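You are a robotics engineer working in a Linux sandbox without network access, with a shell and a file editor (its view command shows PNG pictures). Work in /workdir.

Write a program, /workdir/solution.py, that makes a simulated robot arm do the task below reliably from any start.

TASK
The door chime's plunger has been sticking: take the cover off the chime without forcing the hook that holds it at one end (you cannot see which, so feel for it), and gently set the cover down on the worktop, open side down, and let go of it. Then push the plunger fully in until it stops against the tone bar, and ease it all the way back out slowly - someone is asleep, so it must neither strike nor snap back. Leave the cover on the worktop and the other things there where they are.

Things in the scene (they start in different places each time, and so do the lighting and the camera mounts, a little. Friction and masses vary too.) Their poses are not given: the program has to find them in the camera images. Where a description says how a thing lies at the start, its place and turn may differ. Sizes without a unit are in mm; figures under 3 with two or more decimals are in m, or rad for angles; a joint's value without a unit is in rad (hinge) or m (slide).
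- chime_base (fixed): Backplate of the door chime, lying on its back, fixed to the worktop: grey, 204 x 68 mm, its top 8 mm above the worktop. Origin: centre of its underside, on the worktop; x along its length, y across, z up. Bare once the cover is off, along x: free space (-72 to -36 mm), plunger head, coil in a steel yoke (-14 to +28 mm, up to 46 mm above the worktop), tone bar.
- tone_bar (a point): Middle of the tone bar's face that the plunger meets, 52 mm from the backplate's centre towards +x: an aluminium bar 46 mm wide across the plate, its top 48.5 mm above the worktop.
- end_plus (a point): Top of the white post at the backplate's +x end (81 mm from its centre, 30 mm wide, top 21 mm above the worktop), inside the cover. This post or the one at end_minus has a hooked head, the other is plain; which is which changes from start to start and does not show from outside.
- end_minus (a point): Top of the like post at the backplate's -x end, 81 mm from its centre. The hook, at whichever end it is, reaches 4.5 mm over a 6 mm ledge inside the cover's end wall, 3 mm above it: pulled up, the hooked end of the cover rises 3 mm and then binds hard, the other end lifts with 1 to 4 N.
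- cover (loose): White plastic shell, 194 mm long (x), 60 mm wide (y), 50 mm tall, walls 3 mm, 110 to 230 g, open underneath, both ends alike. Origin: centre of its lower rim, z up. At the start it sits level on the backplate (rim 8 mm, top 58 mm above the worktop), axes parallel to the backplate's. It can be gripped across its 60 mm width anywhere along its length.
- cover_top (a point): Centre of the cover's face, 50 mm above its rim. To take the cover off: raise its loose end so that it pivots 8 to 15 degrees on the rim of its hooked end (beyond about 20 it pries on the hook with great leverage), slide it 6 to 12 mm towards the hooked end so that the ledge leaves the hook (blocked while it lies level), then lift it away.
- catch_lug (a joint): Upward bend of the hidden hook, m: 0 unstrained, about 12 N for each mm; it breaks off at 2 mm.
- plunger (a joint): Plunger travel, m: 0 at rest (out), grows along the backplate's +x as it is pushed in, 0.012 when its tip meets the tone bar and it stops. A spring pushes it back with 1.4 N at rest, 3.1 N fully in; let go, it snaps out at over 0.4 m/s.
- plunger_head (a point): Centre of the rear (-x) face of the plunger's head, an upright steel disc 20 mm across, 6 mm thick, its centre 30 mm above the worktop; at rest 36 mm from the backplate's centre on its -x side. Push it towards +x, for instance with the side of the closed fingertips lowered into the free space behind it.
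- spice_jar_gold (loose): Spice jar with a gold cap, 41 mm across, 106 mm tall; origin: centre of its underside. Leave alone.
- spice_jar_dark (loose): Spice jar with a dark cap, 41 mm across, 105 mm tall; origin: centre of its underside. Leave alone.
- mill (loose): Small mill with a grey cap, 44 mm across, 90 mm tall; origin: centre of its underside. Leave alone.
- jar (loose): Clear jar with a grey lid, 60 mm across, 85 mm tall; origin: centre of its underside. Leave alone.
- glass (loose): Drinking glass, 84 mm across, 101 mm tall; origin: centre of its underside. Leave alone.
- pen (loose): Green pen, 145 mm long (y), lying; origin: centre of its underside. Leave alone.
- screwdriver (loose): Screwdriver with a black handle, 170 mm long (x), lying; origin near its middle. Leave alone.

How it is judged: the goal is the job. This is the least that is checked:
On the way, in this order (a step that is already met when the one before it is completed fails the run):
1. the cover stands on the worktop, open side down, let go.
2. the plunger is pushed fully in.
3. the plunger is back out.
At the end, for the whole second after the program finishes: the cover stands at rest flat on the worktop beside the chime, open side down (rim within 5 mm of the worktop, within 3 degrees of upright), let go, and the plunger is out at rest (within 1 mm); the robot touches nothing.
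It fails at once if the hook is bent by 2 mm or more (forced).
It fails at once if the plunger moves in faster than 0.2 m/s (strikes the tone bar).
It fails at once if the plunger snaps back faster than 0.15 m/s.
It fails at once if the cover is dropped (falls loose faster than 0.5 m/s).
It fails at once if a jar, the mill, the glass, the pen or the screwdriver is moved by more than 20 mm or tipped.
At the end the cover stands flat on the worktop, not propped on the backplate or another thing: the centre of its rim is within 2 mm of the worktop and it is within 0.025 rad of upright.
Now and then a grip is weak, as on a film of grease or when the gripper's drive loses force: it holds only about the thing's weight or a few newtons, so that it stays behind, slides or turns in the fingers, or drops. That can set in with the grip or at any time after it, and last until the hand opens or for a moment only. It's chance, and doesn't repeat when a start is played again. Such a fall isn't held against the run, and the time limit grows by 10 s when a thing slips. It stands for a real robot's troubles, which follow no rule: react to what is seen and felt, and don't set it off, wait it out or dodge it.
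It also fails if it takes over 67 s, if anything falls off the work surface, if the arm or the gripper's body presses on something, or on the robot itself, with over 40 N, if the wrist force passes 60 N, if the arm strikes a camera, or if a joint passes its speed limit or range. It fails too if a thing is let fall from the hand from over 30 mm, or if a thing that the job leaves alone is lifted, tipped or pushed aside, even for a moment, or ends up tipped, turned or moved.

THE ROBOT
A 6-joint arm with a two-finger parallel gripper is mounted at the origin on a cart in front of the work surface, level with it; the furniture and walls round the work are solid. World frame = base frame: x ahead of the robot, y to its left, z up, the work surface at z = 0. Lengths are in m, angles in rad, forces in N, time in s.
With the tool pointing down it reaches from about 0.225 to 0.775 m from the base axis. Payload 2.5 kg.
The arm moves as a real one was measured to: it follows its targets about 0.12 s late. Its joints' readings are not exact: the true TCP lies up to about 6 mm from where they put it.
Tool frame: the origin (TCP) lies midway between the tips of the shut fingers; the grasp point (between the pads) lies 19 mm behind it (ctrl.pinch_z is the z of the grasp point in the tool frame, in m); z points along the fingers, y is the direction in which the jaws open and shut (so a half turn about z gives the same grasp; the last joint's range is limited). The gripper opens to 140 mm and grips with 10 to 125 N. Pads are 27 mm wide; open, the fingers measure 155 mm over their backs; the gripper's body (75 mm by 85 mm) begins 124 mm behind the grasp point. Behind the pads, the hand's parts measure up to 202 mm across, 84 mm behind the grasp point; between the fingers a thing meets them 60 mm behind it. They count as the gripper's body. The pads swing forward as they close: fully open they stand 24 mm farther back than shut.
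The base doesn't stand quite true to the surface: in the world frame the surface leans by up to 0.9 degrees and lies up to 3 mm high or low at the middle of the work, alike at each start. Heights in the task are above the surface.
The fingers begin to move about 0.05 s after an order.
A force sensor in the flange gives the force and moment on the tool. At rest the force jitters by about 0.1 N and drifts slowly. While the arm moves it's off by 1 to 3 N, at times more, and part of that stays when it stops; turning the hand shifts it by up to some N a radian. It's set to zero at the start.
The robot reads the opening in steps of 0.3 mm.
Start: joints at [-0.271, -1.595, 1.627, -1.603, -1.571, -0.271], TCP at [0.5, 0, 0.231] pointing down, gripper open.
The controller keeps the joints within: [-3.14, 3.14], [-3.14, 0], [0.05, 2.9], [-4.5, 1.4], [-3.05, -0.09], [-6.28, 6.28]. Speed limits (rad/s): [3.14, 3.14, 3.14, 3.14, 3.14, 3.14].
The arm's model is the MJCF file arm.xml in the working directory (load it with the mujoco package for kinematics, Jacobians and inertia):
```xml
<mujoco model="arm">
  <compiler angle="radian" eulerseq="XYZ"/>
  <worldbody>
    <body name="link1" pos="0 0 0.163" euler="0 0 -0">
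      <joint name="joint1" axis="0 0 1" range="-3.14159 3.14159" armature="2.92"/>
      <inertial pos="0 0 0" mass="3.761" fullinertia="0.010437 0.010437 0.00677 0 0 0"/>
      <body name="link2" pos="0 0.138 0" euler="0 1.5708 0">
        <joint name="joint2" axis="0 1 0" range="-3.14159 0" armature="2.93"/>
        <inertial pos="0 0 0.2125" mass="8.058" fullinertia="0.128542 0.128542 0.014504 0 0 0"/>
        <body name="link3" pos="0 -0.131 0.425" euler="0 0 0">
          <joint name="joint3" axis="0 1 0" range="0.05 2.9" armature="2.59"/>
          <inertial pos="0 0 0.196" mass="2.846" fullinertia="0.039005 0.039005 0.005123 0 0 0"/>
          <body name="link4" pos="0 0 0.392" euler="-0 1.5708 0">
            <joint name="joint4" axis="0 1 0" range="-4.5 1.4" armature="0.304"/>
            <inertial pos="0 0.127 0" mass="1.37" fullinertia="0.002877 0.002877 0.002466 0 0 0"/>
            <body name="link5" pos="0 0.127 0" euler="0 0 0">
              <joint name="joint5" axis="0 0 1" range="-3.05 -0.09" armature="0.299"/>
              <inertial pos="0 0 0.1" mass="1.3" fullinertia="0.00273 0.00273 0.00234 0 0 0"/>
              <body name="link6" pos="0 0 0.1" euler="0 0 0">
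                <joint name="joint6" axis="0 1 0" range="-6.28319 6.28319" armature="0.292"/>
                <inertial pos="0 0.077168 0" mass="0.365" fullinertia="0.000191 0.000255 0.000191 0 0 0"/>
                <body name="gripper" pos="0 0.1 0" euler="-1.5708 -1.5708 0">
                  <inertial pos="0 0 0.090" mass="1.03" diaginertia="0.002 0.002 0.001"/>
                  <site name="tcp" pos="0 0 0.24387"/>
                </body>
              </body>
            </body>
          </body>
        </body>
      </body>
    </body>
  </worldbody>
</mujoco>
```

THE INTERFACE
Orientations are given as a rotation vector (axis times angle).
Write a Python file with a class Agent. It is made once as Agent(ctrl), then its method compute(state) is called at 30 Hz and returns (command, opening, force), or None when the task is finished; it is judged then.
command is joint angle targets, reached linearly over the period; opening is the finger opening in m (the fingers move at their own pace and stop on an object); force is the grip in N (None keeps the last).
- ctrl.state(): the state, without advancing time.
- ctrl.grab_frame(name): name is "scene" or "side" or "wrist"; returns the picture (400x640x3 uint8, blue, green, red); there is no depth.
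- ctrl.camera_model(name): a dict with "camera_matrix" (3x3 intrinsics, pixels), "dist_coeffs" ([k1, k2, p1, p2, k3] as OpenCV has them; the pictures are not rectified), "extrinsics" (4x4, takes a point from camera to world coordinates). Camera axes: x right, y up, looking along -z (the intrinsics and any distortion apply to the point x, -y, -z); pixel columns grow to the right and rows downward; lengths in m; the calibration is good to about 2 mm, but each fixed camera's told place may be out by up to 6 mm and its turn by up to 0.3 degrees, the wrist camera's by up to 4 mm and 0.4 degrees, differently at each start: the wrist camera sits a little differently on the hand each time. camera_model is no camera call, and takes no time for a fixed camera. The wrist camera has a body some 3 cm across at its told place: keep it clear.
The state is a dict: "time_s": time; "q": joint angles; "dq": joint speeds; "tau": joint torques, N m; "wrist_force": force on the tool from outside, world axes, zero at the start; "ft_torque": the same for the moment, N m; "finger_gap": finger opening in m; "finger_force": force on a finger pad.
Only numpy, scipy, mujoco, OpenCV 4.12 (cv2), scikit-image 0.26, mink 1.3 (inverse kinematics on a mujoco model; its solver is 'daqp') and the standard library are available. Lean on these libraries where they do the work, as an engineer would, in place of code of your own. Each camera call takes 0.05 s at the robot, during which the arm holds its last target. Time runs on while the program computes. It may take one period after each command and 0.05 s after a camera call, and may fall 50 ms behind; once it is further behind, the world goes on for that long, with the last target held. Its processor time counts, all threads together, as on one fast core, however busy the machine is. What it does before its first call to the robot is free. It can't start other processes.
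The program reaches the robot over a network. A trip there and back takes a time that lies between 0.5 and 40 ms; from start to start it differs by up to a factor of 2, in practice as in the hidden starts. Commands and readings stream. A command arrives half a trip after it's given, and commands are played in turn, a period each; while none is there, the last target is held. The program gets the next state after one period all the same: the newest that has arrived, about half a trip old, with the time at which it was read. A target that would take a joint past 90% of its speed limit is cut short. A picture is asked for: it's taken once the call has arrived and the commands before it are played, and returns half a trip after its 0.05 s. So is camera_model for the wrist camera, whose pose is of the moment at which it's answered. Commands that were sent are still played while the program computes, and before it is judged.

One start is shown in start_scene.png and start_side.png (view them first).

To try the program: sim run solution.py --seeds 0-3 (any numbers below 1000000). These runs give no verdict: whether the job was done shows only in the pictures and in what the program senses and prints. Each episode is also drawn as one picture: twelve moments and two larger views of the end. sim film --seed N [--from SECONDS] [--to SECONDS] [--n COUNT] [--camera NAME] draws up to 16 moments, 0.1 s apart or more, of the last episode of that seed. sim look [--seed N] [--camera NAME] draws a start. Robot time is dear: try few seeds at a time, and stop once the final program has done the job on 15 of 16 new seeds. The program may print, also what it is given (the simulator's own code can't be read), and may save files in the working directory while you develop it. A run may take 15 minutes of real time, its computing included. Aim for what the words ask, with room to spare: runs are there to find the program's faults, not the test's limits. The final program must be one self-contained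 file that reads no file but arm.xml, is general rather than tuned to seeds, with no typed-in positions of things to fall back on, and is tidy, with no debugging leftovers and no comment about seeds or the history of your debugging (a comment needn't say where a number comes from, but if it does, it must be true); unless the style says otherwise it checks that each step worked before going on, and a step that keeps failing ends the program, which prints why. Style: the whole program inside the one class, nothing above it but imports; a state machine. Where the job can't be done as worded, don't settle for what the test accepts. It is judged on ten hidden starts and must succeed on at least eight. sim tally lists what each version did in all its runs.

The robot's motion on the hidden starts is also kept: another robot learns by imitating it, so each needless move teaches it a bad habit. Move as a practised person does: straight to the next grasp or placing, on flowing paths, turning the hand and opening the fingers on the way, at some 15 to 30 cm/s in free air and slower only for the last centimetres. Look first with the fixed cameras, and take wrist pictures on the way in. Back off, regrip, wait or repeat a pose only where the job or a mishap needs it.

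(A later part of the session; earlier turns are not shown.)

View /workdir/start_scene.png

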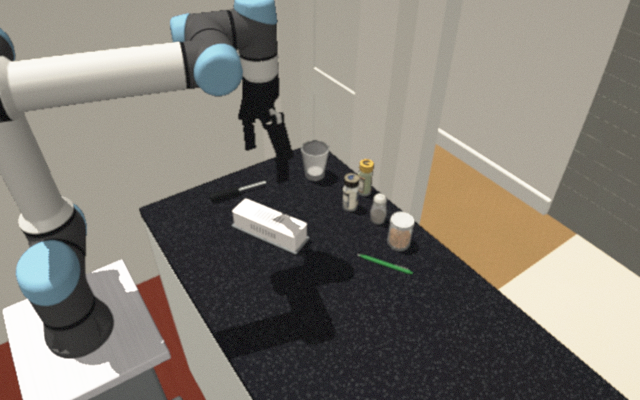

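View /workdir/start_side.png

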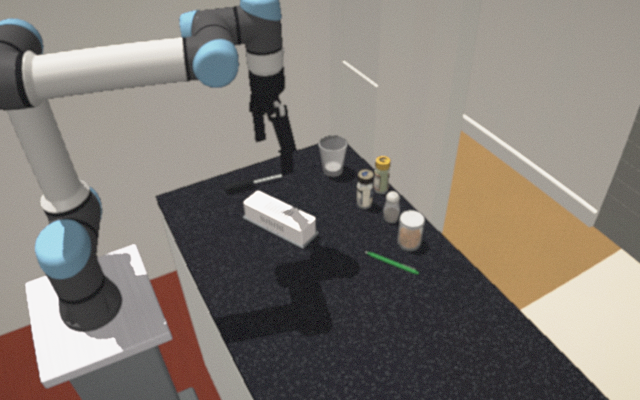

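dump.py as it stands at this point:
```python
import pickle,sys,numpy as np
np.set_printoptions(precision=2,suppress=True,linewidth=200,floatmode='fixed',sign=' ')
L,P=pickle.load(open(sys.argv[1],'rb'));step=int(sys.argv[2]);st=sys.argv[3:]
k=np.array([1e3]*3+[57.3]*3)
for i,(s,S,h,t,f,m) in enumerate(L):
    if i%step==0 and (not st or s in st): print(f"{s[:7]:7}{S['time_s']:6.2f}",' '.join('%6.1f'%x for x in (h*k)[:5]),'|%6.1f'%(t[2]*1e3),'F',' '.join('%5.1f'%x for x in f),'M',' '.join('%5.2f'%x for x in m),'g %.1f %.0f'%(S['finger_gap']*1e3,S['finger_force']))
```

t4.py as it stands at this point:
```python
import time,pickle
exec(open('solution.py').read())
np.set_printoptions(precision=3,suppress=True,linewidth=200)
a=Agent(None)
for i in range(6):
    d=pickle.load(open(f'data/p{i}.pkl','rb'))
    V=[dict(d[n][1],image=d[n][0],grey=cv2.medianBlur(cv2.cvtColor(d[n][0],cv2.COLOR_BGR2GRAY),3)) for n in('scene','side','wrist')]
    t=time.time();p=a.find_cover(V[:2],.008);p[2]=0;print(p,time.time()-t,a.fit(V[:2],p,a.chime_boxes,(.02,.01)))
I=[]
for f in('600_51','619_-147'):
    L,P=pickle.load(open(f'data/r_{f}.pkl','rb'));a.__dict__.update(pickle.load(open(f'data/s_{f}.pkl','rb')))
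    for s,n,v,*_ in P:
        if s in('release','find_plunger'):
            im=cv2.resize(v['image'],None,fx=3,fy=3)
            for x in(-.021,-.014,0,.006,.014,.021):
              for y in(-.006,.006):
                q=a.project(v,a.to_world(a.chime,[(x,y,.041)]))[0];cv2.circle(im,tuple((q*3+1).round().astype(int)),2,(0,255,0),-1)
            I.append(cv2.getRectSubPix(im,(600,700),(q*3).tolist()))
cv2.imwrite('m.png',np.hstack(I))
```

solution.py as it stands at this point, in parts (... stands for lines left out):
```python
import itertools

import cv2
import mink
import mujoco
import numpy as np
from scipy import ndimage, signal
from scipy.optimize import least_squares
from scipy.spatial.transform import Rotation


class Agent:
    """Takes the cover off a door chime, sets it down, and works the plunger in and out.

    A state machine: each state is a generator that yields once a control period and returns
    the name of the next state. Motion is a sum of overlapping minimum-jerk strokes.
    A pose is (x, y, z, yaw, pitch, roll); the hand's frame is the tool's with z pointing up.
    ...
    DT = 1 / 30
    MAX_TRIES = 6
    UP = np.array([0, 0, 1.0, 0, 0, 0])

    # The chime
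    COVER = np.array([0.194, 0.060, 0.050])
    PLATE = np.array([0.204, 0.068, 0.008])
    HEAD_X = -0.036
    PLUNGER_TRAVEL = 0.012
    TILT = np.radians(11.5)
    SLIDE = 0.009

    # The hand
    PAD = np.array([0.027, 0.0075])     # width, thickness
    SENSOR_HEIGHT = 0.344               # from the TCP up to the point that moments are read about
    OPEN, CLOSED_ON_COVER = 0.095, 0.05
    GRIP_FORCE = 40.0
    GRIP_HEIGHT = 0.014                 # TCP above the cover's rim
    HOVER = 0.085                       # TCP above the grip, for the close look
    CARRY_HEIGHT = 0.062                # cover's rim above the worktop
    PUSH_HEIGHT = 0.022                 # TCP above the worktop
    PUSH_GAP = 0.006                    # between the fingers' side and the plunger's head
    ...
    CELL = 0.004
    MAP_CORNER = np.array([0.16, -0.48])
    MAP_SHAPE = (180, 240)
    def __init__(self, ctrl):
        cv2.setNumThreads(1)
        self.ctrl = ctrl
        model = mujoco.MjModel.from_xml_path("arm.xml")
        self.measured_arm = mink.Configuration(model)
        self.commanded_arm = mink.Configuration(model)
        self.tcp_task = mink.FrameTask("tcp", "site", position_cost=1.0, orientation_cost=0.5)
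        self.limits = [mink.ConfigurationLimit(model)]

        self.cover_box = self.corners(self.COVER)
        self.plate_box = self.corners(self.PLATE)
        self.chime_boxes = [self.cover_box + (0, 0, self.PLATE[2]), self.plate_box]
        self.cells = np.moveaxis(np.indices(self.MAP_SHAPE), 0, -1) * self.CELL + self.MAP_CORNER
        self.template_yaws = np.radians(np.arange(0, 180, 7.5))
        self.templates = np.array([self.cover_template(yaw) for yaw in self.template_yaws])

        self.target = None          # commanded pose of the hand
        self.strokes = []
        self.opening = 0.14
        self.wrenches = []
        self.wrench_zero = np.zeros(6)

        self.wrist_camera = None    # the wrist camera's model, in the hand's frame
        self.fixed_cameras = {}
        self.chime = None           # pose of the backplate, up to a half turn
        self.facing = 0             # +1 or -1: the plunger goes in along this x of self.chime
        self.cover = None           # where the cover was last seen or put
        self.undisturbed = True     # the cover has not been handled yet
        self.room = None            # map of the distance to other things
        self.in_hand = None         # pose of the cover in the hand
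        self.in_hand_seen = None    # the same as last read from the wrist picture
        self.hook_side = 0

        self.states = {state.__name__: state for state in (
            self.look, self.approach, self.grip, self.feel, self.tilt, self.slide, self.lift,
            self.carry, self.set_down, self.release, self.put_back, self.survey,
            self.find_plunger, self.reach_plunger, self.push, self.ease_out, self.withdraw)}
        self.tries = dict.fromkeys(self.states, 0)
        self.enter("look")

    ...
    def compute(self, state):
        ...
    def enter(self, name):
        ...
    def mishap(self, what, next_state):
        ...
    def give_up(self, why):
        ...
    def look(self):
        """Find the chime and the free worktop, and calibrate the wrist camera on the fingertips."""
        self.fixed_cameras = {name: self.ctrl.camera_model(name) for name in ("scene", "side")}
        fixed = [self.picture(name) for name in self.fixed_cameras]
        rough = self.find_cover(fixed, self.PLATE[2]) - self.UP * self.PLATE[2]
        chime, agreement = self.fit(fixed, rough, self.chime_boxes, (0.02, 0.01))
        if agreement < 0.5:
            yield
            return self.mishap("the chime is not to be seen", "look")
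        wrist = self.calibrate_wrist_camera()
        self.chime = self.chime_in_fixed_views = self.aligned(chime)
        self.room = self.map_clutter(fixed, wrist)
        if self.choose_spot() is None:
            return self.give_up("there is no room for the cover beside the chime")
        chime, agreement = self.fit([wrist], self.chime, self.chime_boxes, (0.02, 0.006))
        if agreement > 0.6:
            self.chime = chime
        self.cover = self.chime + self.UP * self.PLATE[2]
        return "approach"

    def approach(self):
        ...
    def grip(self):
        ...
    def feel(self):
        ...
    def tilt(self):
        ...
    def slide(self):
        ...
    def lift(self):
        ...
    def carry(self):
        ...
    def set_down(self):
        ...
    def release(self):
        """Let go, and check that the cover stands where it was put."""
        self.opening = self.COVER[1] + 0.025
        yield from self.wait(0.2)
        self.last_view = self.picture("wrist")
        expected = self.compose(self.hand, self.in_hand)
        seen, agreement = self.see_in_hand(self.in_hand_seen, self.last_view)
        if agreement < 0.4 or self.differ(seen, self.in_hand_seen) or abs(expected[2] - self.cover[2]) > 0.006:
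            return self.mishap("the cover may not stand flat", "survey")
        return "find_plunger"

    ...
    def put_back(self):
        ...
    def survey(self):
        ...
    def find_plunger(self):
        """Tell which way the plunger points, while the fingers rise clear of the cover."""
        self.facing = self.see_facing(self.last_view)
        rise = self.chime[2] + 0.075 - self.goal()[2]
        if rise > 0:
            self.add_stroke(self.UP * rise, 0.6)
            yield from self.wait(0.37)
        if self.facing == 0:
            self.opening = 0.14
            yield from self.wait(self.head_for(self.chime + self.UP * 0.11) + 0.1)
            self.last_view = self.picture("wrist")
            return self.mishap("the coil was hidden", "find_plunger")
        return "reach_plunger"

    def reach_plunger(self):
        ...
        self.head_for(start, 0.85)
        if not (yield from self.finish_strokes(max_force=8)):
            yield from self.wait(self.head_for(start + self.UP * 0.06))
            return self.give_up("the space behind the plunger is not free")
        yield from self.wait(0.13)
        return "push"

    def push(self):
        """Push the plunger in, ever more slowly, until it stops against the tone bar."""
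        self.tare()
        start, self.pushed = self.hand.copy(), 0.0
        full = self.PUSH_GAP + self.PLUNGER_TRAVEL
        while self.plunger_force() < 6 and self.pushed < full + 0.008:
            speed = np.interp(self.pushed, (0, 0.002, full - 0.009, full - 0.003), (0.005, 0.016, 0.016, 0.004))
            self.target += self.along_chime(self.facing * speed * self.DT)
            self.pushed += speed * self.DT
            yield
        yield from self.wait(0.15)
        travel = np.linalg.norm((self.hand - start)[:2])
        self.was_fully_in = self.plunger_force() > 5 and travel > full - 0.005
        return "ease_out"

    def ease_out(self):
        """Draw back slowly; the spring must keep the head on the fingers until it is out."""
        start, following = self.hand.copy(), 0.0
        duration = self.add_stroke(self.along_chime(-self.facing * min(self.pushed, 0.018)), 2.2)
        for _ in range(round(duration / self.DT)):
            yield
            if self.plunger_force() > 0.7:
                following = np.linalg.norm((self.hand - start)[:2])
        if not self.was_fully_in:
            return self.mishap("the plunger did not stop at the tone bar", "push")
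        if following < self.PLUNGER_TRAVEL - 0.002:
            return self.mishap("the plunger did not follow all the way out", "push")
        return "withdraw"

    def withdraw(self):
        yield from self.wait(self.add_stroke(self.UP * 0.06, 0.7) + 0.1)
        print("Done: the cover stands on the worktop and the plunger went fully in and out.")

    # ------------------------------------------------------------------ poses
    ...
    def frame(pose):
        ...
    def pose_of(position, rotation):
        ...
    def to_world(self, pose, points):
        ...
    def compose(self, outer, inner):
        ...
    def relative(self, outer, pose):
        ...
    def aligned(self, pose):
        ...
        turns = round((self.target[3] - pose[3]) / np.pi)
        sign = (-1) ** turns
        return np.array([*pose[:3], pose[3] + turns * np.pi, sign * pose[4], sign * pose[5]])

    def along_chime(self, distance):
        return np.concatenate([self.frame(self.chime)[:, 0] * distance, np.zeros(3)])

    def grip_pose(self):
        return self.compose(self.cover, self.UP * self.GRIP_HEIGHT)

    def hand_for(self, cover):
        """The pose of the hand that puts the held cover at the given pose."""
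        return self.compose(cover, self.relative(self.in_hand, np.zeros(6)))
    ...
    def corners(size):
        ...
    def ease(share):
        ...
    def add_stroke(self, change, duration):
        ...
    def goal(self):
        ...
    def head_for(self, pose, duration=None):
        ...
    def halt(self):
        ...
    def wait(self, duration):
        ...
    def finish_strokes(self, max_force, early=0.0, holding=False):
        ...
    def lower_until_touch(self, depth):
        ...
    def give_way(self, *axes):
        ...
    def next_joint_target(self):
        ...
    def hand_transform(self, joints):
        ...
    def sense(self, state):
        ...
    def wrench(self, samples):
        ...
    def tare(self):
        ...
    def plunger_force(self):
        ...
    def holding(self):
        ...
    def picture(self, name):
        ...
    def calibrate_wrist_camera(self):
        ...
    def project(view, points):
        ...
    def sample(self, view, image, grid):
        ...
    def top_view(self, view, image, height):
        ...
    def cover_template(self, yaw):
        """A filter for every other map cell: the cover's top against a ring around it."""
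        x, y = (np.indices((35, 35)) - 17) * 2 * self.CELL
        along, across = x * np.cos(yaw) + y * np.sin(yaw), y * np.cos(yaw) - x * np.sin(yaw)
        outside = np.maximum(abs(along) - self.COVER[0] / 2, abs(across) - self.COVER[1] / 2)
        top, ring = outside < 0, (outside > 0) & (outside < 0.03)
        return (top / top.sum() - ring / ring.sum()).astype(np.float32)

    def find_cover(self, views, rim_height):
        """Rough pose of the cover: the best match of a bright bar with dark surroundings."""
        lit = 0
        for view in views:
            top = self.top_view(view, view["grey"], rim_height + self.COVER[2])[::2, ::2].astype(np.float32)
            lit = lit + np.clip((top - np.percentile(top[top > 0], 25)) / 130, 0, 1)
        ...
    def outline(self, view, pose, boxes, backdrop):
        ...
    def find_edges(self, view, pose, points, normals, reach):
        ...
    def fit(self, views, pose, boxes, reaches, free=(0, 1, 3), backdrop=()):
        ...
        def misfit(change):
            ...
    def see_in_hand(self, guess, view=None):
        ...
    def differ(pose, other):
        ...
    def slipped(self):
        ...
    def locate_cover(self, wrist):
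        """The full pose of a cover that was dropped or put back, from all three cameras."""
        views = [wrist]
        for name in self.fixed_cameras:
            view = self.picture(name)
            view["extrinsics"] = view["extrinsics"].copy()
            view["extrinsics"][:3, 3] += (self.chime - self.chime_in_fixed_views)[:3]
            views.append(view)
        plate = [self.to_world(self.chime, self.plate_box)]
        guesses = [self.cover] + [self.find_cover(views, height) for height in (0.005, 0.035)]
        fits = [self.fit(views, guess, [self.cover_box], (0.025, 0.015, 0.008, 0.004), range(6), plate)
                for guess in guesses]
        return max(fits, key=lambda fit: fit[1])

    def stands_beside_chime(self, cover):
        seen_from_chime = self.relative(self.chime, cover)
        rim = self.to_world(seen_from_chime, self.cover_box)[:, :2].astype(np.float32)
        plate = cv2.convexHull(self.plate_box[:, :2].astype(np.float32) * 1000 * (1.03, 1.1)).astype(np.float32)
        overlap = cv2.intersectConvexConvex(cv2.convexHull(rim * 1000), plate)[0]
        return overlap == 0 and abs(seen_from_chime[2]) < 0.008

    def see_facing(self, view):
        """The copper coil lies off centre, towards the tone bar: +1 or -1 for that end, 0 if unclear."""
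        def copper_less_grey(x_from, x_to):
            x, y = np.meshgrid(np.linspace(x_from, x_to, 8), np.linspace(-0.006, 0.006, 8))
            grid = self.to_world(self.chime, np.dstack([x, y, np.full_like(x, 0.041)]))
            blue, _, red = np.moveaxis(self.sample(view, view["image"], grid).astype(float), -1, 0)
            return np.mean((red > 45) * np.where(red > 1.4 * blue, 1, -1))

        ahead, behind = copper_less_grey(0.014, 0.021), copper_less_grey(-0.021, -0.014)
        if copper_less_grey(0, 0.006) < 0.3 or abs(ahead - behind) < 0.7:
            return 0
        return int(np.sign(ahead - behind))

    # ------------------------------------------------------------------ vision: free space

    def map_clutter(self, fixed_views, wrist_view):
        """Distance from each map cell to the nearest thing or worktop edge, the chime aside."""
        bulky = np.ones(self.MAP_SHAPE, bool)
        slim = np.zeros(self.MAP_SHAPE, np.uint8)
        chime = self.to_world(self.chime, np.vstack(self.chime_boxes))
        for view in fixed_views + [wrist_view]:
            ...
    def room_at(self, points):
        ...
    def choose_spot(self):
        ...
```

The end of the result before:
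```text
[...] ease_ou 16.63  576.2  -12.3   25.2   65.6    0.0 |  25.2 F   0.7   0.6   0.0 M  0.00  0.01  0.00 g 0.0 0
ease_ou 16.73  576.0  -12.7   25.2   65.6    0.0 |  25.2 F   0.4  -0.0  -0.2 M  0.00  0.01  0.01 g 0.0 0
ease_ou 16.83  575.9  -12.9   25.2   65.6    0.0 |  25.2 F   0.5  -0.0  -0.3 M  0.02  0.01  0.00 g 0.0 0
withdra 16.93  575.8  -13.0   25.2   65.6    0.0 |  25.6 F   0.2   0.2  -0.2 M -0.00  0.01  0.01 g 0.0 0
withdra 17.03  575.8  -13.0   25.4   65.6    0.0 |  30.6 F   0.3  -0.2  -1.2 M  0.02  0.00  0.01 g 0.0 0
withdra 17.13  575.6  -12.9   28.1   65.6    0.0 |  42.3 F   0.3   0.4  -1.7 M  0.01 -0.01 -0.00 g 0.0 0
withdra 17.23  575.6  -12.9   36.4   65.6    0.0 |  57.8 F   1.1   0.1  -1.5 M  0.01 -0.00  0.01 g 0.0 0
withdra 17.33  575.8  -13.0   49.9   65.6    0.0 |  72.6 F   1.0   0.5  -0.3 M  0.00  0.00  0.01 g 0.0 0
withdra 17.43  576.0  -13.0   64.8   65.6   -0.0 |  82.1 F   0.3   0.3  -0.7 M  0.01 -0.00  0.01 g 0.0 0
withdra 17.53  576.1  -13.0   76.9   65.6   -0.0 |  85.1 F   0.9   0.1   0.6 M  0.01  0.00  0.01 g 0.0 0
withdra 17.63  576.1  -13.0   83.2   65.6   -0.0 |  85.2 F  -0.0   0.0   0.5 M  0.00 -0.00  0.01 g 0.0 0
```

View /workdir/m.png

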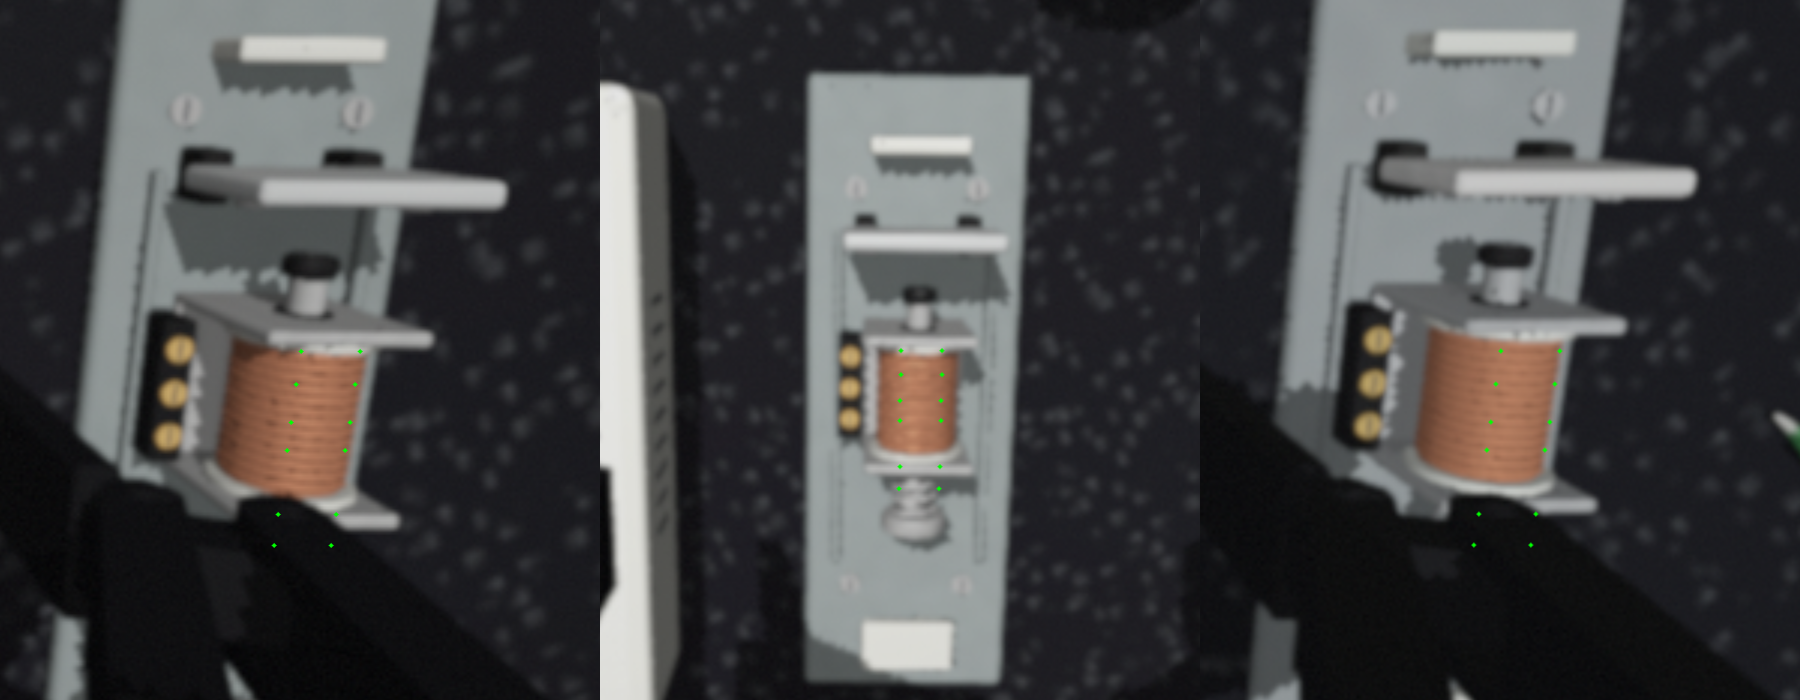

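```bash
cd /workdir; cat > ed.py <<'E'
def load(): 
    global s; s=open('/workdir/solution.py').read()
def rep(a,b):
    global s; assert s.count(a)==1,(s.count(a),a); s=s.replace(a,b)
def fn(name,body):
    global s; import re
    m=re.search(r'    def %s\(.*?\n(?=\n    (def |@|# ---)|\Z)'%name,s,re.S); assert m,name
    s=s[:m.start()]+body.lstrip('\n')+s[m.end():]
def save():
    open('/workdir/solution.py','w').write(s); open('/workdir/dev.py','w').write(s+open('/workdir/devtail.txt').read())
load()
E
python3 - <<'E'
from ed import *
fn('find_cover','''
    def cover_candidates(self, views, rim_height, count):
        """Rough poses of the cover: the best matches of a bright bar with dark surroundings."""
        lit = 0
        for view in views:
            top = self.top_view(view, view["grey"], rim_height + self.COVER[2])[::2, ::2].astype(np.float32)
            light = np.clip((top - np.percentile(top[top > 0], 25)) / 130, 0, 1)
            lit = lit + np.where(top > 0, light, 0.5) / len(views)
        scores = signal.fftconvolve(np.pad(lit, 17, "edge")[None], self.templates, "valid", axes=(1, 2))
        best = scores.max(0)
        peaks = feature.peak_local_max(best, min_distance=6, num_peaks=count)
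        return [np.array([*self.cells[2 * row, 2 * col], rim_height,
                          self.template_yaws[scores[:, row, col].argmax()], 0, 0]) for row, col in peaks]
''')
rep("import Rotation\n","import Rotation\nfrom skimage import feature\n")
rep('''        rough = self.find_cover(fixed, self.PLATE[2]) - self.UP * self.PLATE[2]
        chime, agreement = self.fit(fixed, rough, self.chime_boxes, (0.02, 0.01))
''','''        fits = [self.fit(fixed, rough * (1, 1, 0, 1, 0, 0), self.chime_boxes, (0.02, 0.01))
                for rough in self.cover_candidates(fixed, self.PLATE[2], 3)]
        chime, agreement = max(fits, key=lambda fit: fit[1])
''')
rep("[self.cover] + [self.find_cover(views, height) for height in (0.005, 0.035)]","[self.cover] + self.cover_candidates(views, 0.005, 2) + self.cover_candidates(views, 0.035, 1)")
fn('see_facing','''
    def see_facing(self, view):
        """The copper coil lies off centre, towards the tone bar: +1 or -1 for that end, 0 if unclear."""
        axis = np.array([0, 0, self.PLUNGER_HEIGHT])
        _, y, z = (view["extrinsics"][:3, 3] - self.to_world(self.chime, axis)) @ self.frame(self.chime)

        def copper_less_grey(middle):
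            x, angle = np.meshgrid(middle + np.linspace(-0.003, 0.003, 7), np.arctan2(y, z) + np.linspace(-0.4, 0.4, 7))
            surface = axis + np.dstack([x, self.COIL_RADIUS * np.sin(angle), self.COIL_RADIUS * np.cos(angle)])
            colours = self.sample(view, view["image"], self.to_world(self.chime, surface)).astype(float)
            blue, red = colours[..., 0], colours[..., 2]
            return np.mean((red > 45) * np.where(red > 1.3 * blue, 1, -1))

        ahead, centre, behind = (copper_less_grey(x) for x in (0.015, 0.0, -0.015))
        return int(np.sign(ahead - behind)) if centre > -0.3 and abs(ahead - behind) > 0.7 else 0
''')
rep("    PLUNGER_TRAVEL = 0.012\n","    PLUNGER_HEIGHT = 0.030\n    PLUNGER_TRAVEL = 0.012\n    COIL_RADIUS = 0.012\n")
fn('push','''
    def push(self):
        """Push the plunger in, ever more slowly, until it stops against the tone bar."""
        self.tare()
        start = self.target.copy()
        touched_at, self.pushed = None, 0.0
        while self.plunger_force() < 5.5 and self.pushed < self.PUSH_GAP + self.PLUNGER_TRAVEL + 0.008:
            if touched_at is None and self.plunger_force() > 0.7:
                touched_at = self.distance_from(start)
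            depth = 0.0 if touched_at is None else self.pushed - touched_at
            speed = min(0.005 + 6 * self.pushed, np.interp(depth, (0.006, 0.0115), (0.015, 0.004)))
            self.target += self.along_chime(self.facing * speed * self.DT)
            self.pushed += speed * self.DT
            yield
        travel = 0.0 if touched_at is None else self.distance_from(start) - touched_at
        self.was_fully_in = self.plunger_force() > 5 and travel > self.PLUNGER_TRAVEL - 0.002
        return "ease_out"
''')
fn('ease_out','''
    def ease_out(self):
        """Draw back slowly; the spring must keep the head on the fingers until it is out."""
        start, followed = self.hand.copy(), 0.0
        duration = self.add_stroke(self.along_chime(-self.facing * (self.PLUNGER_TRAVEL + 0.0045)), 2.3)
        for _ in range(round(duration / self.DT)):
            yield
            if self.plunger_force() > 0.7:
                followed = self.distance_from(start)
            came_out = self.PLUNGER_TRAVEL - 0.002 < followed < self.distance_from(start) - 0.002
            if came_out and self.was_fully_in:
                return "withdraw"
        return self.mishap("the plunger did not make its full travel", "push")
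''')
rep("    def grip_pose(self):","    def distance_from(self, pose):\n        return np.linalg.norm((self.hand - pose)[:2])\n\n    def grip_pose(self):")
rep("        self.hook_side = 0\n","""        self.seat = None            # pose of the hand at the grip
        self.hook_side = 0          # +1 or -1, along the hand's x
        self.last_view = None       # wrist picture of the bare chime
        self.was_fully_in = False
""")
rep("        self.facing = 0  ","        self.chime_in_fixed_views = None\n        self.facing = 0  ")
import ed; ed.s=ed.s.replace('self.pushed','pushed')
t=open('devtail.txt').read().replace('pushed {s.pushed*1e3:.1f} ','')
open('devtail.txt','w').write(t)
save()
E
cat > t4.py <<'E'
import time,pickle
exec(open('solution.py').read())
np.set_printoptions(precision=3,suppress=True,linewidth=200)
a=Agent(None)
for i in range(6):
    d=pickle.load(open(f'data/p{i}.pkl','rb'))
    V=[dict(d[n][1],image=d[n][0],grey=cv2.medianBlur(cv2.cvtColor(d[n][0],cv2.COLOR_BGR2GRAY),3)) for n in('scene','side','wrist')]
    t=time.time();print([(p[:2],round(float(a.fit(V[:2],p*(1,1,0,1,1,1),a.chime_boxes,(.02,.01))[1]),2)) for p in a.cover_candidates(V[:2],.008,3)],time.time()-t)
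for f in('600_51','619_-147'):
    L,P=pickle.load(open(f'data/r_{f}.pkl','rb'));a.__dict__.update(pickle.load(open(f'data/s_{f}.pkl','rb')))
    print([(s,a.see_facing(v)) for s,n,v,*_ in P if s in('release','find_plunger')])
E
python3 t4.py && sim run dev.py --seeds 1-6 | grep -v drawn
```

```text
[(array([ 0.48 , -0.136]), 1.0), (array([ 0.744, -0.136]), 0.25), (array([ 0.208, -0.272]), 0.34)] 0.1718134880065918
[(array([0.568, 0.112]), 0.98), (array([ 0.768, -0.152]), 0.45), (array([ 0.216, -0.264]), 0.5)] 0.09545278549194336
[(array([ 0.624, -0.152]), 0.88), (array([ 0.208, -0.296]), 0.46), (array([0.208, 0.048]), 0.36)] 0.12819719314575195
[(array([0.6  , 0.048]), 1.0), (array([0.536, 0.296]), 0.28), (array([ 0.8  , -0.152]), 0.31)] 0.12980198860168457
[(array([ 0.608, -0.12 ]), 0.94), (array([ 0.208, -0.232]), 0.46), (array([ 0.816, -0.16 ]), 0.3)] 0.1116023063659668
[(array([ 0.632, -0.008]), 1.0), (array([ 0.776, -0.104]), 0.32), (array([0.736, 0.208]), 0.27)] 0.1039741039276123
[('release', 1), ('find_plunger', 1)]
[('release', 1)]
seed 1: ran (18.35 s, 0.17 s of it while the program computed)
  peaks (forces smoothed over 0.04 s; joint_speed as a share of its limit): {'wrist_N': 8.83, 'joint_speed': 0.72}
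  printed:
    Done: the cover stands on the worktop and the plunger went fully in and out.
    570_115 facing -1 look@0.0 {569.6 114.6 0.0 112.5 0.98} {759.2 -165.7 0.0 49.7 0.45} {212.3 -251.3 0.0 89.3 0.50} {565.7 113.3 0.0 -66.6 0.98} approach@0.0 {567.1 110.6 5.2 -67.2 0.99} grip@2.2 {0.3 -15.0 1.7 0.72} feel@2.7 [F [-0.2 -0.1  2.4]] tilt@3.9 [pull 7.7 lever 0.43 My 0.20 rise 6.0] {0.1 -15.0 1.9 0.72} slide@5.3 lift@6.6 {0.1 -15.1 1.9 0.72} carry@7.2 set_down@7.9 {0.1 -15.1 2.0 0.72} release@9.7 [dz -0.9] {-0.3 -13.5 2.5 0.78} find_plunger@9.8 reach_plunger@10.3 push@12.1 ease_out@14.1 [F 6.1] withdraw@16.1 None@16.9
seed 2: ran (17.65 s)
  peaks (forces smoothed over 0.04 s; joint_speed as a share of its limit): {'wrist_N': 8.93, 'joint_speed': 0.55}
  printed:
    Done: the cover stands on the worktop and the plunger went fully in and out.
    600_51 facing 1 look@0.0 {599.8 50.8 0.0 64.6 1.00} {534.4 312.1 0.0 10.1 0.28} {801.4 -151.4 0.0 45.6 0.31} {597.7 36.5 0.0 65.0 0.93} approach@0.0 {598.8 37.6 3.2 65.6 0.99} grip@2.2 {0.6 -13.7 -2.2 0.60} feel@2.6 [F [-0.2 -0.   3.1]] tilt@3.8 [pull 5.6 lever -0.43 My -0.17 rise 5.3] {0.5 -13.9 -2.0 0.66} slide@5.2 lift@6.4 {1.9 -13.8 -2.4 0.68} carry@7.0 set_down@7.7 {0.2 -14.7 -1.5 0.72} release@9.3 [dz -0.2] {0.8 -12.8 -2.5 0.78} find_plunger@9.5 reach_plunger@10.0 push@11.8 ease_out@13.6 [F 5.7] withdraw@15.5 None@16.3
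seed 3: ran (18.57 s, 0.16 s of it while the program computed)
  peaks (forces smoothed over 0.04 s; joint_speed as a share of its limit): {'wrist_N': 10.21, 'joint_speed': 0.49}
  printed:
    Done: the cover stands on the worktop and the plunger went fully in and out.
    483_-135 facing -1 look@0.0 {483.4 -135.1 0.0 94.5 1.00} {750.0 -132.8 0.0 78.7 0.25} {207.5 -265.3 0.0 90.0 0.34} {480.3 -137.2 0.0 -84.7 1.00} approach@0.0 {482.8 -137.6 5.5 -85.4 0.94} grip@2.5 {-1.0 -16.9 1.4 0.62} feel@3.0 [F [-0.2 -0.   4.1]] tilt@4.2 [pull 7.3 lever 0.40 My -0.03 rise 5.8] {-1.2 -16.5 1.9 0.59} slide@5.6 lift@6.9 {-1.0 -17.3 1.4 0.62} carry@7.5 set_down@8.2 {-0.8 -17.0 1.1 0.68} release@9.8 [dz -0.5] {-1.7 -15.5 2.2 0.70} find_plunger@10.1 reach_plunger@10.5 push@12.3 ease_out@14.3 [F 5.8] withdraw@16.3 None@17.1
seed 4: ran (18.31 s)
  peaks (forces smoothed over 0.04 s; joint_speed as a share of its limit): {'wrist_N': 9.26, 'joint_speed': 0.63}
  printed:
    Done: the cover stands on the worktop and the plunger went fully in and out.
    610_-123 facing 1 look@0.0 {610.0 -123.5 0.0 69.1 0.94} {205.6 -225.1 0.0 89.1 0.46} {802.1 -175.6 0.0 46.0 0.30} {613.1 -125.1 0.0 70.3 1.00} approach@0.0 {613.8 -127.5 0.1 70.7 0.99} grip@2.3 {1.1 -13.8 -1.2 0.58} feel@2.8 [F [ 0.5 -0.1  2.2]] tilt@4.1 [pull 8.3 lever -0.41 My -0.25 rise 6.0] {1.2 -14.1 -1.3 0.67} slide@5.5 lift@6.8 {1.1 -14.0 -1.0 0.70} carry@7.3 set_down@8.0 {1.1 -14.1 -0.9 0.64} release@9.7 [dz -0.3] {0.9 -12.7 -0.9 0.74} find_plunger@9.9 reach_plunger@10.3 push@12.1 ease_out@14.2 [F 5.6] withdraw@16.2 None@17.0
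seed 5: ran (18.58 s)
  peaks (forces smoothed over 0.04 s; joint_speed as a share of its limit): {'wrist_N': 9.19, 'joint_speed': 0.63}
  printed:
    Done: the cover stands on the worktop and the plunger went fully in and out.
    629_-2 facing -1 look@0.0 {628.6 -1.6 0.0 92.6 1.00} {775.8 -101.0 0.0 47.2 0.32} {721.6 184.2 0.0 55.9 0.27} {628.2 -9.6 0.0 -87.7 1.00} approach@0.0 {627.4 -10.3 2.3 -88.2 0.97} grip@2.5 {-1.4 -13.0 2.0 0.69} feel@3.0 [F [0.  0.5 3.4]] tilt@4.2 [pull 7.2 lever -0.44 My -0.24 rise 6.0] {-1.4 -12.9 2.0 0.61} slide@5.6 lift@6.9 {-1.0 -13.0 1.4 0.65} carry@7.5 set_down@8.2 {-1.1 -12.9 1.5 0.69} release@9.9 [dz -0.7] {-1.5 -12.2 2.3 0.73} find_plunger@10.1 reach_plunger@10.6 push@12.4 ease_out@14.4 [F 6.0] withdraw@16.5 None@17.3
seed 6: ran (18.15 s)
  peaks (forces smoothed over 0.04 s; joint_speed as a share of its limit): {'wrist_N': 11.11, 'joint_speed': 0.66}
  printed:
    Done: the cover stands on the worktop and the plunger went fully in and out.
    577_46 facing -1 look@0.0 {576.5 45.6 0.0 110.3 1.00} {213.7 -221.5 0.0 89.3 0.43} {552.0 296.0 0.0 0.0 0.00} {570.2 35.6 0.0 -69.3 0.48} approach@0.0 {572.2 34.2 8.6 -69.7 1.00} grip@2.2 {-0.4 -17.9 2.1 0.57} feel@2.7 [F [-1.2 -5.5  7.7]] tilt@3.9 [pull 7.4 lever -0.44 My -0.23 rise 5.7] {-0.3 -17.9 1.9 0.57} slide@5.3 lift@6.6 {0.0 -18.1 1.4 0.57} carry@7.2 set_down@7.9 {0.0 -18.1 1.4 0.57} release@9.6 [dz -0.9] {-0.2 -16.4 1.8 0.65} find_plunger@9.8 reach_plunger@10.2 push@12.0 ease_out@14.1 [F 5.8] withdraw@16.0 None@16.8
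6 run
```

```bash
cd /workdir; python3 dump.py data/r_483_-135.pkl 1 feel tilt | head -56;  python3 dump.py data/r_577_46.pkl 2 grip feel
cat > t5.py <<'E'
import time,pickle,sys
exec(open('solution.py').read())
a=Agent(None);f=sys.argv[1]
L,P=pickle.load(open(f'data/r_{f}.pkl','rb'));a.__dict__.update(pickle.load(open(f'data/s_{f}.pkl','rb')))
I=[]
for s,n,v,t,_ in P:
    if n=='wrist' or s=='survey':
        im=v['image'].copy();cv2.putText(im,f'{s} {t:.1f}',(5,20),0,.7,(0,0,255),2)
        if s in('look','approach'):
            for q in a.project(v,a.to_world(a.chime,a.outline(v,a.chime,a.chime_boxes,())[0])): cv2.circle(im,tuple(q.round().astype(int)),1,(0,0,255),-1)
        I.append(im)
I=I[int(sys.argv[2]):int(sys.argv[3])];I+=[I[0]*0]*(-len(I)%3)
cv2.imwrite('m.png',np.vstack([np.hstack(I[i:i+3]) for i in range(0,len(I),3)]))
E
python3 t5.py 577_46 0 3
```

View /workdir/m.png

```text
feel     2.95  483.1 -137.8   27.8  -85.4   -0.0 |  27.7 F  -0.2  -0.0   4.1 M -0.14  0.07  0.00 g 58.8 41
feel     3.05  483.1 -137.8   27.8  -85.4   -0.0 |  27.9 F   0.0   0.3   4.1 M -0.05  0.03  0.00 g 58.8 41
feel     3.08  483.0 -137.8   27.8  -85.4   -0.0 |  28.0 F   0.3   0.5   3.0 M  0.06 -0.04  0.01 g 58.8 41
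feel     3.12  483.0 -137.8   27.8  -85.4   -0.0 |  28.2 F   0.5   0.8   1.4 M  0.16 -0.11  0.00 g 58.8 40
feel     3.15  483.0 -137.7   27.9  -85.4   -0.0 |  28.4 F   0.5   0.5   0.1 M  0.09 -0.08 -0.00 g 58.8 40
feel     3.18  482.8 -137.7   27.9  -85.4   -0.0 |  28.5 F   0.3   0.2  -1.3 M  0.00 -0.01 -0.00 g 58.8 40
feel     3.22  482.7 -137.6   27.9  -85.4    0.0 |  28.7 F   0.5   0.0  -1.3 M -0.01  0.00 -0.01 g 58.8 40
feel     3.25  482.7 -137.6   28.0  -85.4    0.0 |  28.9 F   0.2   0.1  -1.7 M -0.02  0.01 -0.02 g 58.8 40
feel     3.28  482.7 -137.6   28.1  -85.4    0.0 |  29.0 F   0.3   0.0  -1.6 M  0.00  0.00 -0.00 g 58.8 40
feel     3.32  482.7 -137.6   28.3  -85.4    0.0 |  29.2 F   0.3   0.1  -1.5 M -0.01 -0.01 -0.01 g 58.8 40
feel     3.35  482.7 -137.6   28.5  -85.4    0.0 |  29.4 F   0.2  -0.1  -1.7 M -0.01 -0.00 -0.02 g 58.8 40
feel     3.38  482.7 -137.6   28.6  -85.4    0.0 |  29.5 F   0.3  -0.3  -1.7 M -0.01  0.01 -0.00 g 58.8 40
feel     3.42  482.7 -137.6   28.8  -85.4    0.0 |  29.7 F   0.1  -0.2  -1.7 M -0.01  0.00 -0.01 g 58.8 40
feel     3.45  482.7 -137.6   29.0  -85.4    0.0 |  29.9 F   0.3  -0.3  -1.7 M -0.01 -0.00 -0.02 g 58.8 40
feel     3.48  482.7 -137.6   29.1  -85.4    0.0 |  30.0 F   0.2   0.2  -1.8 M -0.02 -0.00 -0.01 g 58.8 40
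feel     3.52  482.7 -137.6   29.3  -85.4    0.0 |  30.2 F   0.3  -0.1  -1.7 M -0.01  0.00 -0.01 g 58.8 40
feel     3.55  482.7 -137.6   29.5  -85.4    0.0 |  30.4 F   0.1  -0.2  -1.4 M -0.01  0.00 -0.01 g 58.8 40
feel     3.58  482.7 -137.6   29.6  -85.4    0.0 |  30.5 F   0.0  -0.4  -1.9 M  0.00  0.01 -0.01 g 58.8 40
feel     3.62  482.7 -137.6   29.8  -85.4    0.0 |  30.7 F   0.0  -0.1  -2.0 M -0.01  0.01 -0.01 g 58.8 40
feel     3.65  482.7 -137.6   30.0  -85.4    0.0 |  30.9 F   0.4  -0.2  -1.8 M -0.02  0.01 -0.01 g 58.8 40
feel     3.68  482.7 -137.6   30.1  -85.4    0.0 |  31.0 F   0.4  -0.0  -1.8 M -0.01  0.01 -0.01 g 58.8 40
feel     3.72  482.7 -137.6   30.3  -85.4    0.0 |  31.2 F   0.1  -0.4  -1.8 M -0.01  0.00 -0.01 g 58.8 40
feel     3.75  482.7 -137.6   30.5  -85.4    0.0 |  31.4 F  -0.3  -0.3  -1.9 M -0.02  0.00 -0.01 g 58.8 40
feel     3.78  482.7 -137.6   30.6  -85.4    0.0 |  31.5 F   0.1  -0.3  -1.7 M -0.01 -0.00 -0.01 g 58.8 40
feel     3.82  482.7 -137.6   30.8  -85.4    0.0 |  31.7 F  -0.0   0.1  -1.6 M -0.01  0.01 -0.02 g 58.8 40
feel     3.85  482.7 -137.6   31.0  -85.4    0.0 |  31.9 F   0.2  -0.4  -2.1 M -0.00  0.00 -0.01 g 58.8 40
feel     3.88  482.7 -137.5   31.1  -85.4    0.0 |  32.0 F   0.1  -0.0  -2.9 M  0.03 -0.00  0.00 g 58.8 40
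feel     3.92  482.6 -137.5   31.2  -85.4    0.0 |  32.2 F   0.2   0.1  -3.5 M  0.07 -0.01  0.00 g 58.8 40
feel     3.95  482.6 -137.5   31.4  -85.4    0.0 |  32.4 F   0.5   0.4  -4.2 M  0.11  0.01  0.02 g 58.8 41
feel     3.98  482.6 -137.5   31.5  -85.4    0.0 |  32.5 F   0.6   0.1  -4.7 M  0.14 -0.01  0.02 g 58.8 41
feel     4.02  482.6 -137.5   31.6  -85.4    0.0 |  32.7 F   0.7   0.6  -5.3 M  0.16 -0.00  0.02 g 58.8 41
feel     4.05  482.5 -137.5   31.8  -85.4    0.0 |  32.9 F   0.9   0.2  -5.7 M  0.19 -0.01  0.03 g 58.8 41
feel     4.08  482.5 -137.4   31.9  -85.4    0.0 |  33.0 F   0.9   0.3  -6.4 M  0.22 -0.03  0.04 g 58.8 41
feel     4.12  482.5 -137.4   32.0  -85.4    0.0 |  33.2 F   1.3   0.5  -6.9 M  0.25 -0.03  0.05 g 58.6 41
feel     4.15  482.4 -137.4   32.1  -85.4    0.0 |  33.4 F   1.5   0.8  -7.7 M  0.27 -0.03  0.05 g 58.6 41
tilt     4.18  482.4 -137.4   32.3  -85.4    0.1 |  33.3 F   1.3   0.8  -8.4 M  0.31 -0.03  0.06 g 58.6 41
tilt     4.22  482.4 -137.4   32.4  -85.4    0.1 |  33.2 F   1.6   1.0  -8.7 M  0.35 -0.04  0.06 g 58.6 41
tilt     4.25  482.4 -137.4   32.5  -85.4    0.1 |  33.0 F   1.7   0.8  -9.0 M  0.37 -0.12  0.07 g 58.6 41
tilt     4.28  482.4 -137.4   32.6  -85.4    0.1 |  32.9 F   1.7   0.7  -8.7 M  0.32 -0.08  0.06 g 58.6 41
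tilt     4.32  482.4 -137.4   32.6  -85.4    0.1 |  32.7 F   1.8   1.0  -8.8 M  0.37 -0.02  0.07 g 58.6 41
tilt     4.35  482.4 -137.4   32.5  -85.4    0.1 |  32.5 F   1.5   0.4  -8.7 M  0.34  0.00  0.07 g 58.6 41
tilt     4.38  482.4 -137.4   32.4  -85.4    0.1 |  32.3 F   1.4   0.4  -7.7 M  0.27  0.05  0.05 g 58.6 41
tilt     4.42  482.4 -137.3   32.3  -85.4    0.2 |  32.1 F   0.6   0.1  -6.7 M  0.15  0.17  0.01 g 58.6 41
tilt     4.45  482.4 -137.3   32.2  -85.4    0.2 |  32.0 F  -0.2  -0.5  -5.1 M -0.05  0.38 -0.01 g 58.6 41
tilt     4.48  482.4 -137.3   32.0  -85.4    0.3 |  31.9 F  -1.0  -0.7  -3.8 M -0.13  0.42 -0.04 g 58.6 42
tilt     4.52  482.4 -137.4   31.9  -85.4    0.4 |  32.0 F  -0.7  -0.7  -3.0 M -0.06  0.21 -0.03 g 58.6 42
tilt     4.55  482.5 -137.5   31.9  -85.4    0.6 |  32.1 F  -0.3  -0.2  -1.7 M -0.01  0.03 -0.01 g 58.6 42
tilt     4.58  482.6 -137.6   31.9  -85.4    0.8 |  32.3 F  -0.1  -0.2  -1.4 M -0.01 -0.02 -0.00 g 58.6 42
tilt     4.62  482.7 -137.7   31.9  -85.4    1.0 |  32.6 F  -0.2  -0.1  -1.7 M  0.00 -0.00 -0.01 g 58.6 42
tilt     4.65  482.7 -137.8   31.9  -85.4    1.3 |  33.1 F  -0.6  -0.1  -1.7 M -0.01 -0.02 -0.01 g 58.6 42
tilt     4.68  482.7 -137.9   32.0  -85.4    1.6 |  33.6 F  -0.3  -0.0  -1.9 M -0.00 -0.04 -0.01 g 58.6 42
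tilt     4.72  482.7 -138.0   32.2  -85.4    1.9 |  34.3 F  -0.6  -0.2  -2.0 M -0.01 -0.05  0.00 g 58.6 42
tilt     4.75  482.7 -138.1   32.4  -85.4    2.3 |  35.0 F  -0.2   0.2  -2.0 M -0.00 -0.06 -0.00 g 58.6 42
tilt     4.78  482.7 -138.2   32.8  -85.4    2.7 |  35.8 F   0.1  -0.1  -2.0 M  0.00 -0.09 -0.01 g 58.6 42
tilt     4.82  482.7 -138.4   33.3  -85.4    3.1 |  36.7 F  -0.9  -0.3  -1.9 M  0.00 -0.11 -0.01 g 58.6 42
tilt     4.85  482.7 -138.5   33.9  -85.4    3.5 |  37.5 F  -0.9  -0.3  -2.1 M -0.01 -0.12 -0.01 g 58.6 42
grip     2.25  572.1   34.2   31.3  -69.7    0.0 |  30.6 F  -0.5  -1.5  -0.2 M -0.07 -0.02  0.01 g 94.9 0
grip     2.32  572.1   34.2   30.8  -69.7    0.0 |  30.6 F  -0.3  -1.1   0.1 M -0.06 -0.02  0.01 g 87.2 0
grip     2.38  572.2   34.2   30.6  -69.7    0.0 |  30.6 F  -0.0  -0.1   0.1 M -0.00  0.00  0.00 g 72.9 0
grip     2.45  572.2   34.2   30.6  -69.7    0.0 |  30.6 F  -0.1  -0.1   0.1 M  0.01 -0.00  0.01 g 71.0 0
grip     2.52  572.2   34.2   30.6  -69.7    0.0 |  30.6 F   0.2  -0.0  -0.1 M  0.00 -0.00  0.00 g 66.0 0
grip     2.58  572.2   34.2   30.6  -69.7    0.0 |  30.6 F  -0.5  -0.1   2.6 M -0.43  0.11  0.02 g 60.7 1
grip     2.65  572.0   34.1   30.9  -69.7   -0.0 |  30.6 F  -1.2  -6.0   6.2 M -1.77  0.41  0.20 g 58.8 40
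feel     2.78  571.9   34.1   30.9  -69.7   -0.0 |  30.9 F  -0.8  -4.2   6.6 M -1.36  0.32  0.19 g 58.8 40
feel     2.85  571.9   34.1   30.9  -69.7   -0.0 |  31.3 F  -0.5  -2.4   3.2 M -0.81  0.10  0.16 g 58.8 40
feel     2.92  571.8   34.1   30.9  -69.7   -0.0 |  31.6 F   0.1  -0.2  -1.4 M -0.11 -0.04  0.02 g 58.6 40
feel     2.98  571.8   34.1   31.1  -69.7    0.0 |  31.9 F   0.1   0.0  -1.2 M  0.00 -0.00 -0.01 g 58.6 40
feel     3.05  571.8   34.1   31.4  -69.7    0.0 |  32.3 F  -0.1   0.1  -1.2 M  0.01  0.00 -0.00 g 58.6 40
feel     3.12  571.7   34.1   31.7  -69.7    0.0 |  32.6 F   0.1   0.2  -1.3 M  0.01  0.01 -0.00 g 58.6 40
feel     3.18  571.7   34.1   32.0  -69.7    0.0 |  32.9 F  -0.2   0.3  -1.0 M  0.02  0.01  0.00 g 58.6 40
feel     3.25  571.7   34.1   32.4  -69.7    0.0 |  33.3 F  -0.1   0.3  -1.3 M  0.01  0.00 -0.01 g 58.6 40
feel     3.32  571.7   34.1   32.7  -69.7    0.0 |  33.6 F   0.2   0.4  -1.5 M  0.00 -0.01  0.01 g 58.6 40
feel     3.38  571.7   34.1   33.0  -69.7    0.0 |  33.9 F   0.4   0.2  -1.5 M  0.00 -0.00  0.00 g 58.6 40
feel     3.45  571.7   34.1   33.4  -69.7    0.0 |  34.3 F   0.3   0.0  -1.5 M  0.00 -0.01 -0.00 g 58.6 40
feel     3.52  571.7   34.1   33.7  -69.7    0.0 |  34.6 F   0.5   0.2  -1.5 M -0.01 -0.02  0.01 g 58.6 40
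feel     3.58  571.7   34.1   34.0  -69.7    0.0 |  34.9 F   0.1   0.0  -2.1 M  0.05  0.01 -0.00 g 58.6 40
feel     3.65  571.7   34.2   34.3  -69.7    0.0 |  35.3 F   0.0   0.7  -4.0 M  0.22 -0.07 -0.03 g 58.6 40
feel     3.72  571.7   34.2   34.6  -69.7    0.0 |  35.6 F  -0.5   0.7  -5.2 M  0.36 -0.12 -0.08 g 58.6 41
feel     3.78  571.6   34.2   34.8  -69.8    0.0 |  35.9 F  -0.5   1.0  -6.5 M  0.49 -0.19 -0.10 g 58.6 41
feel     3.85  571.6   34.2   35.0  -69.8    0.0 |  36.3 F  -0.7   1.4  -8.1 M  0.61 -0.26 -0.13 g 58.6 41
Exception ignored on flushing sys.stdout:
BrokenPipeError: [Errno 32] Broken pipe
```

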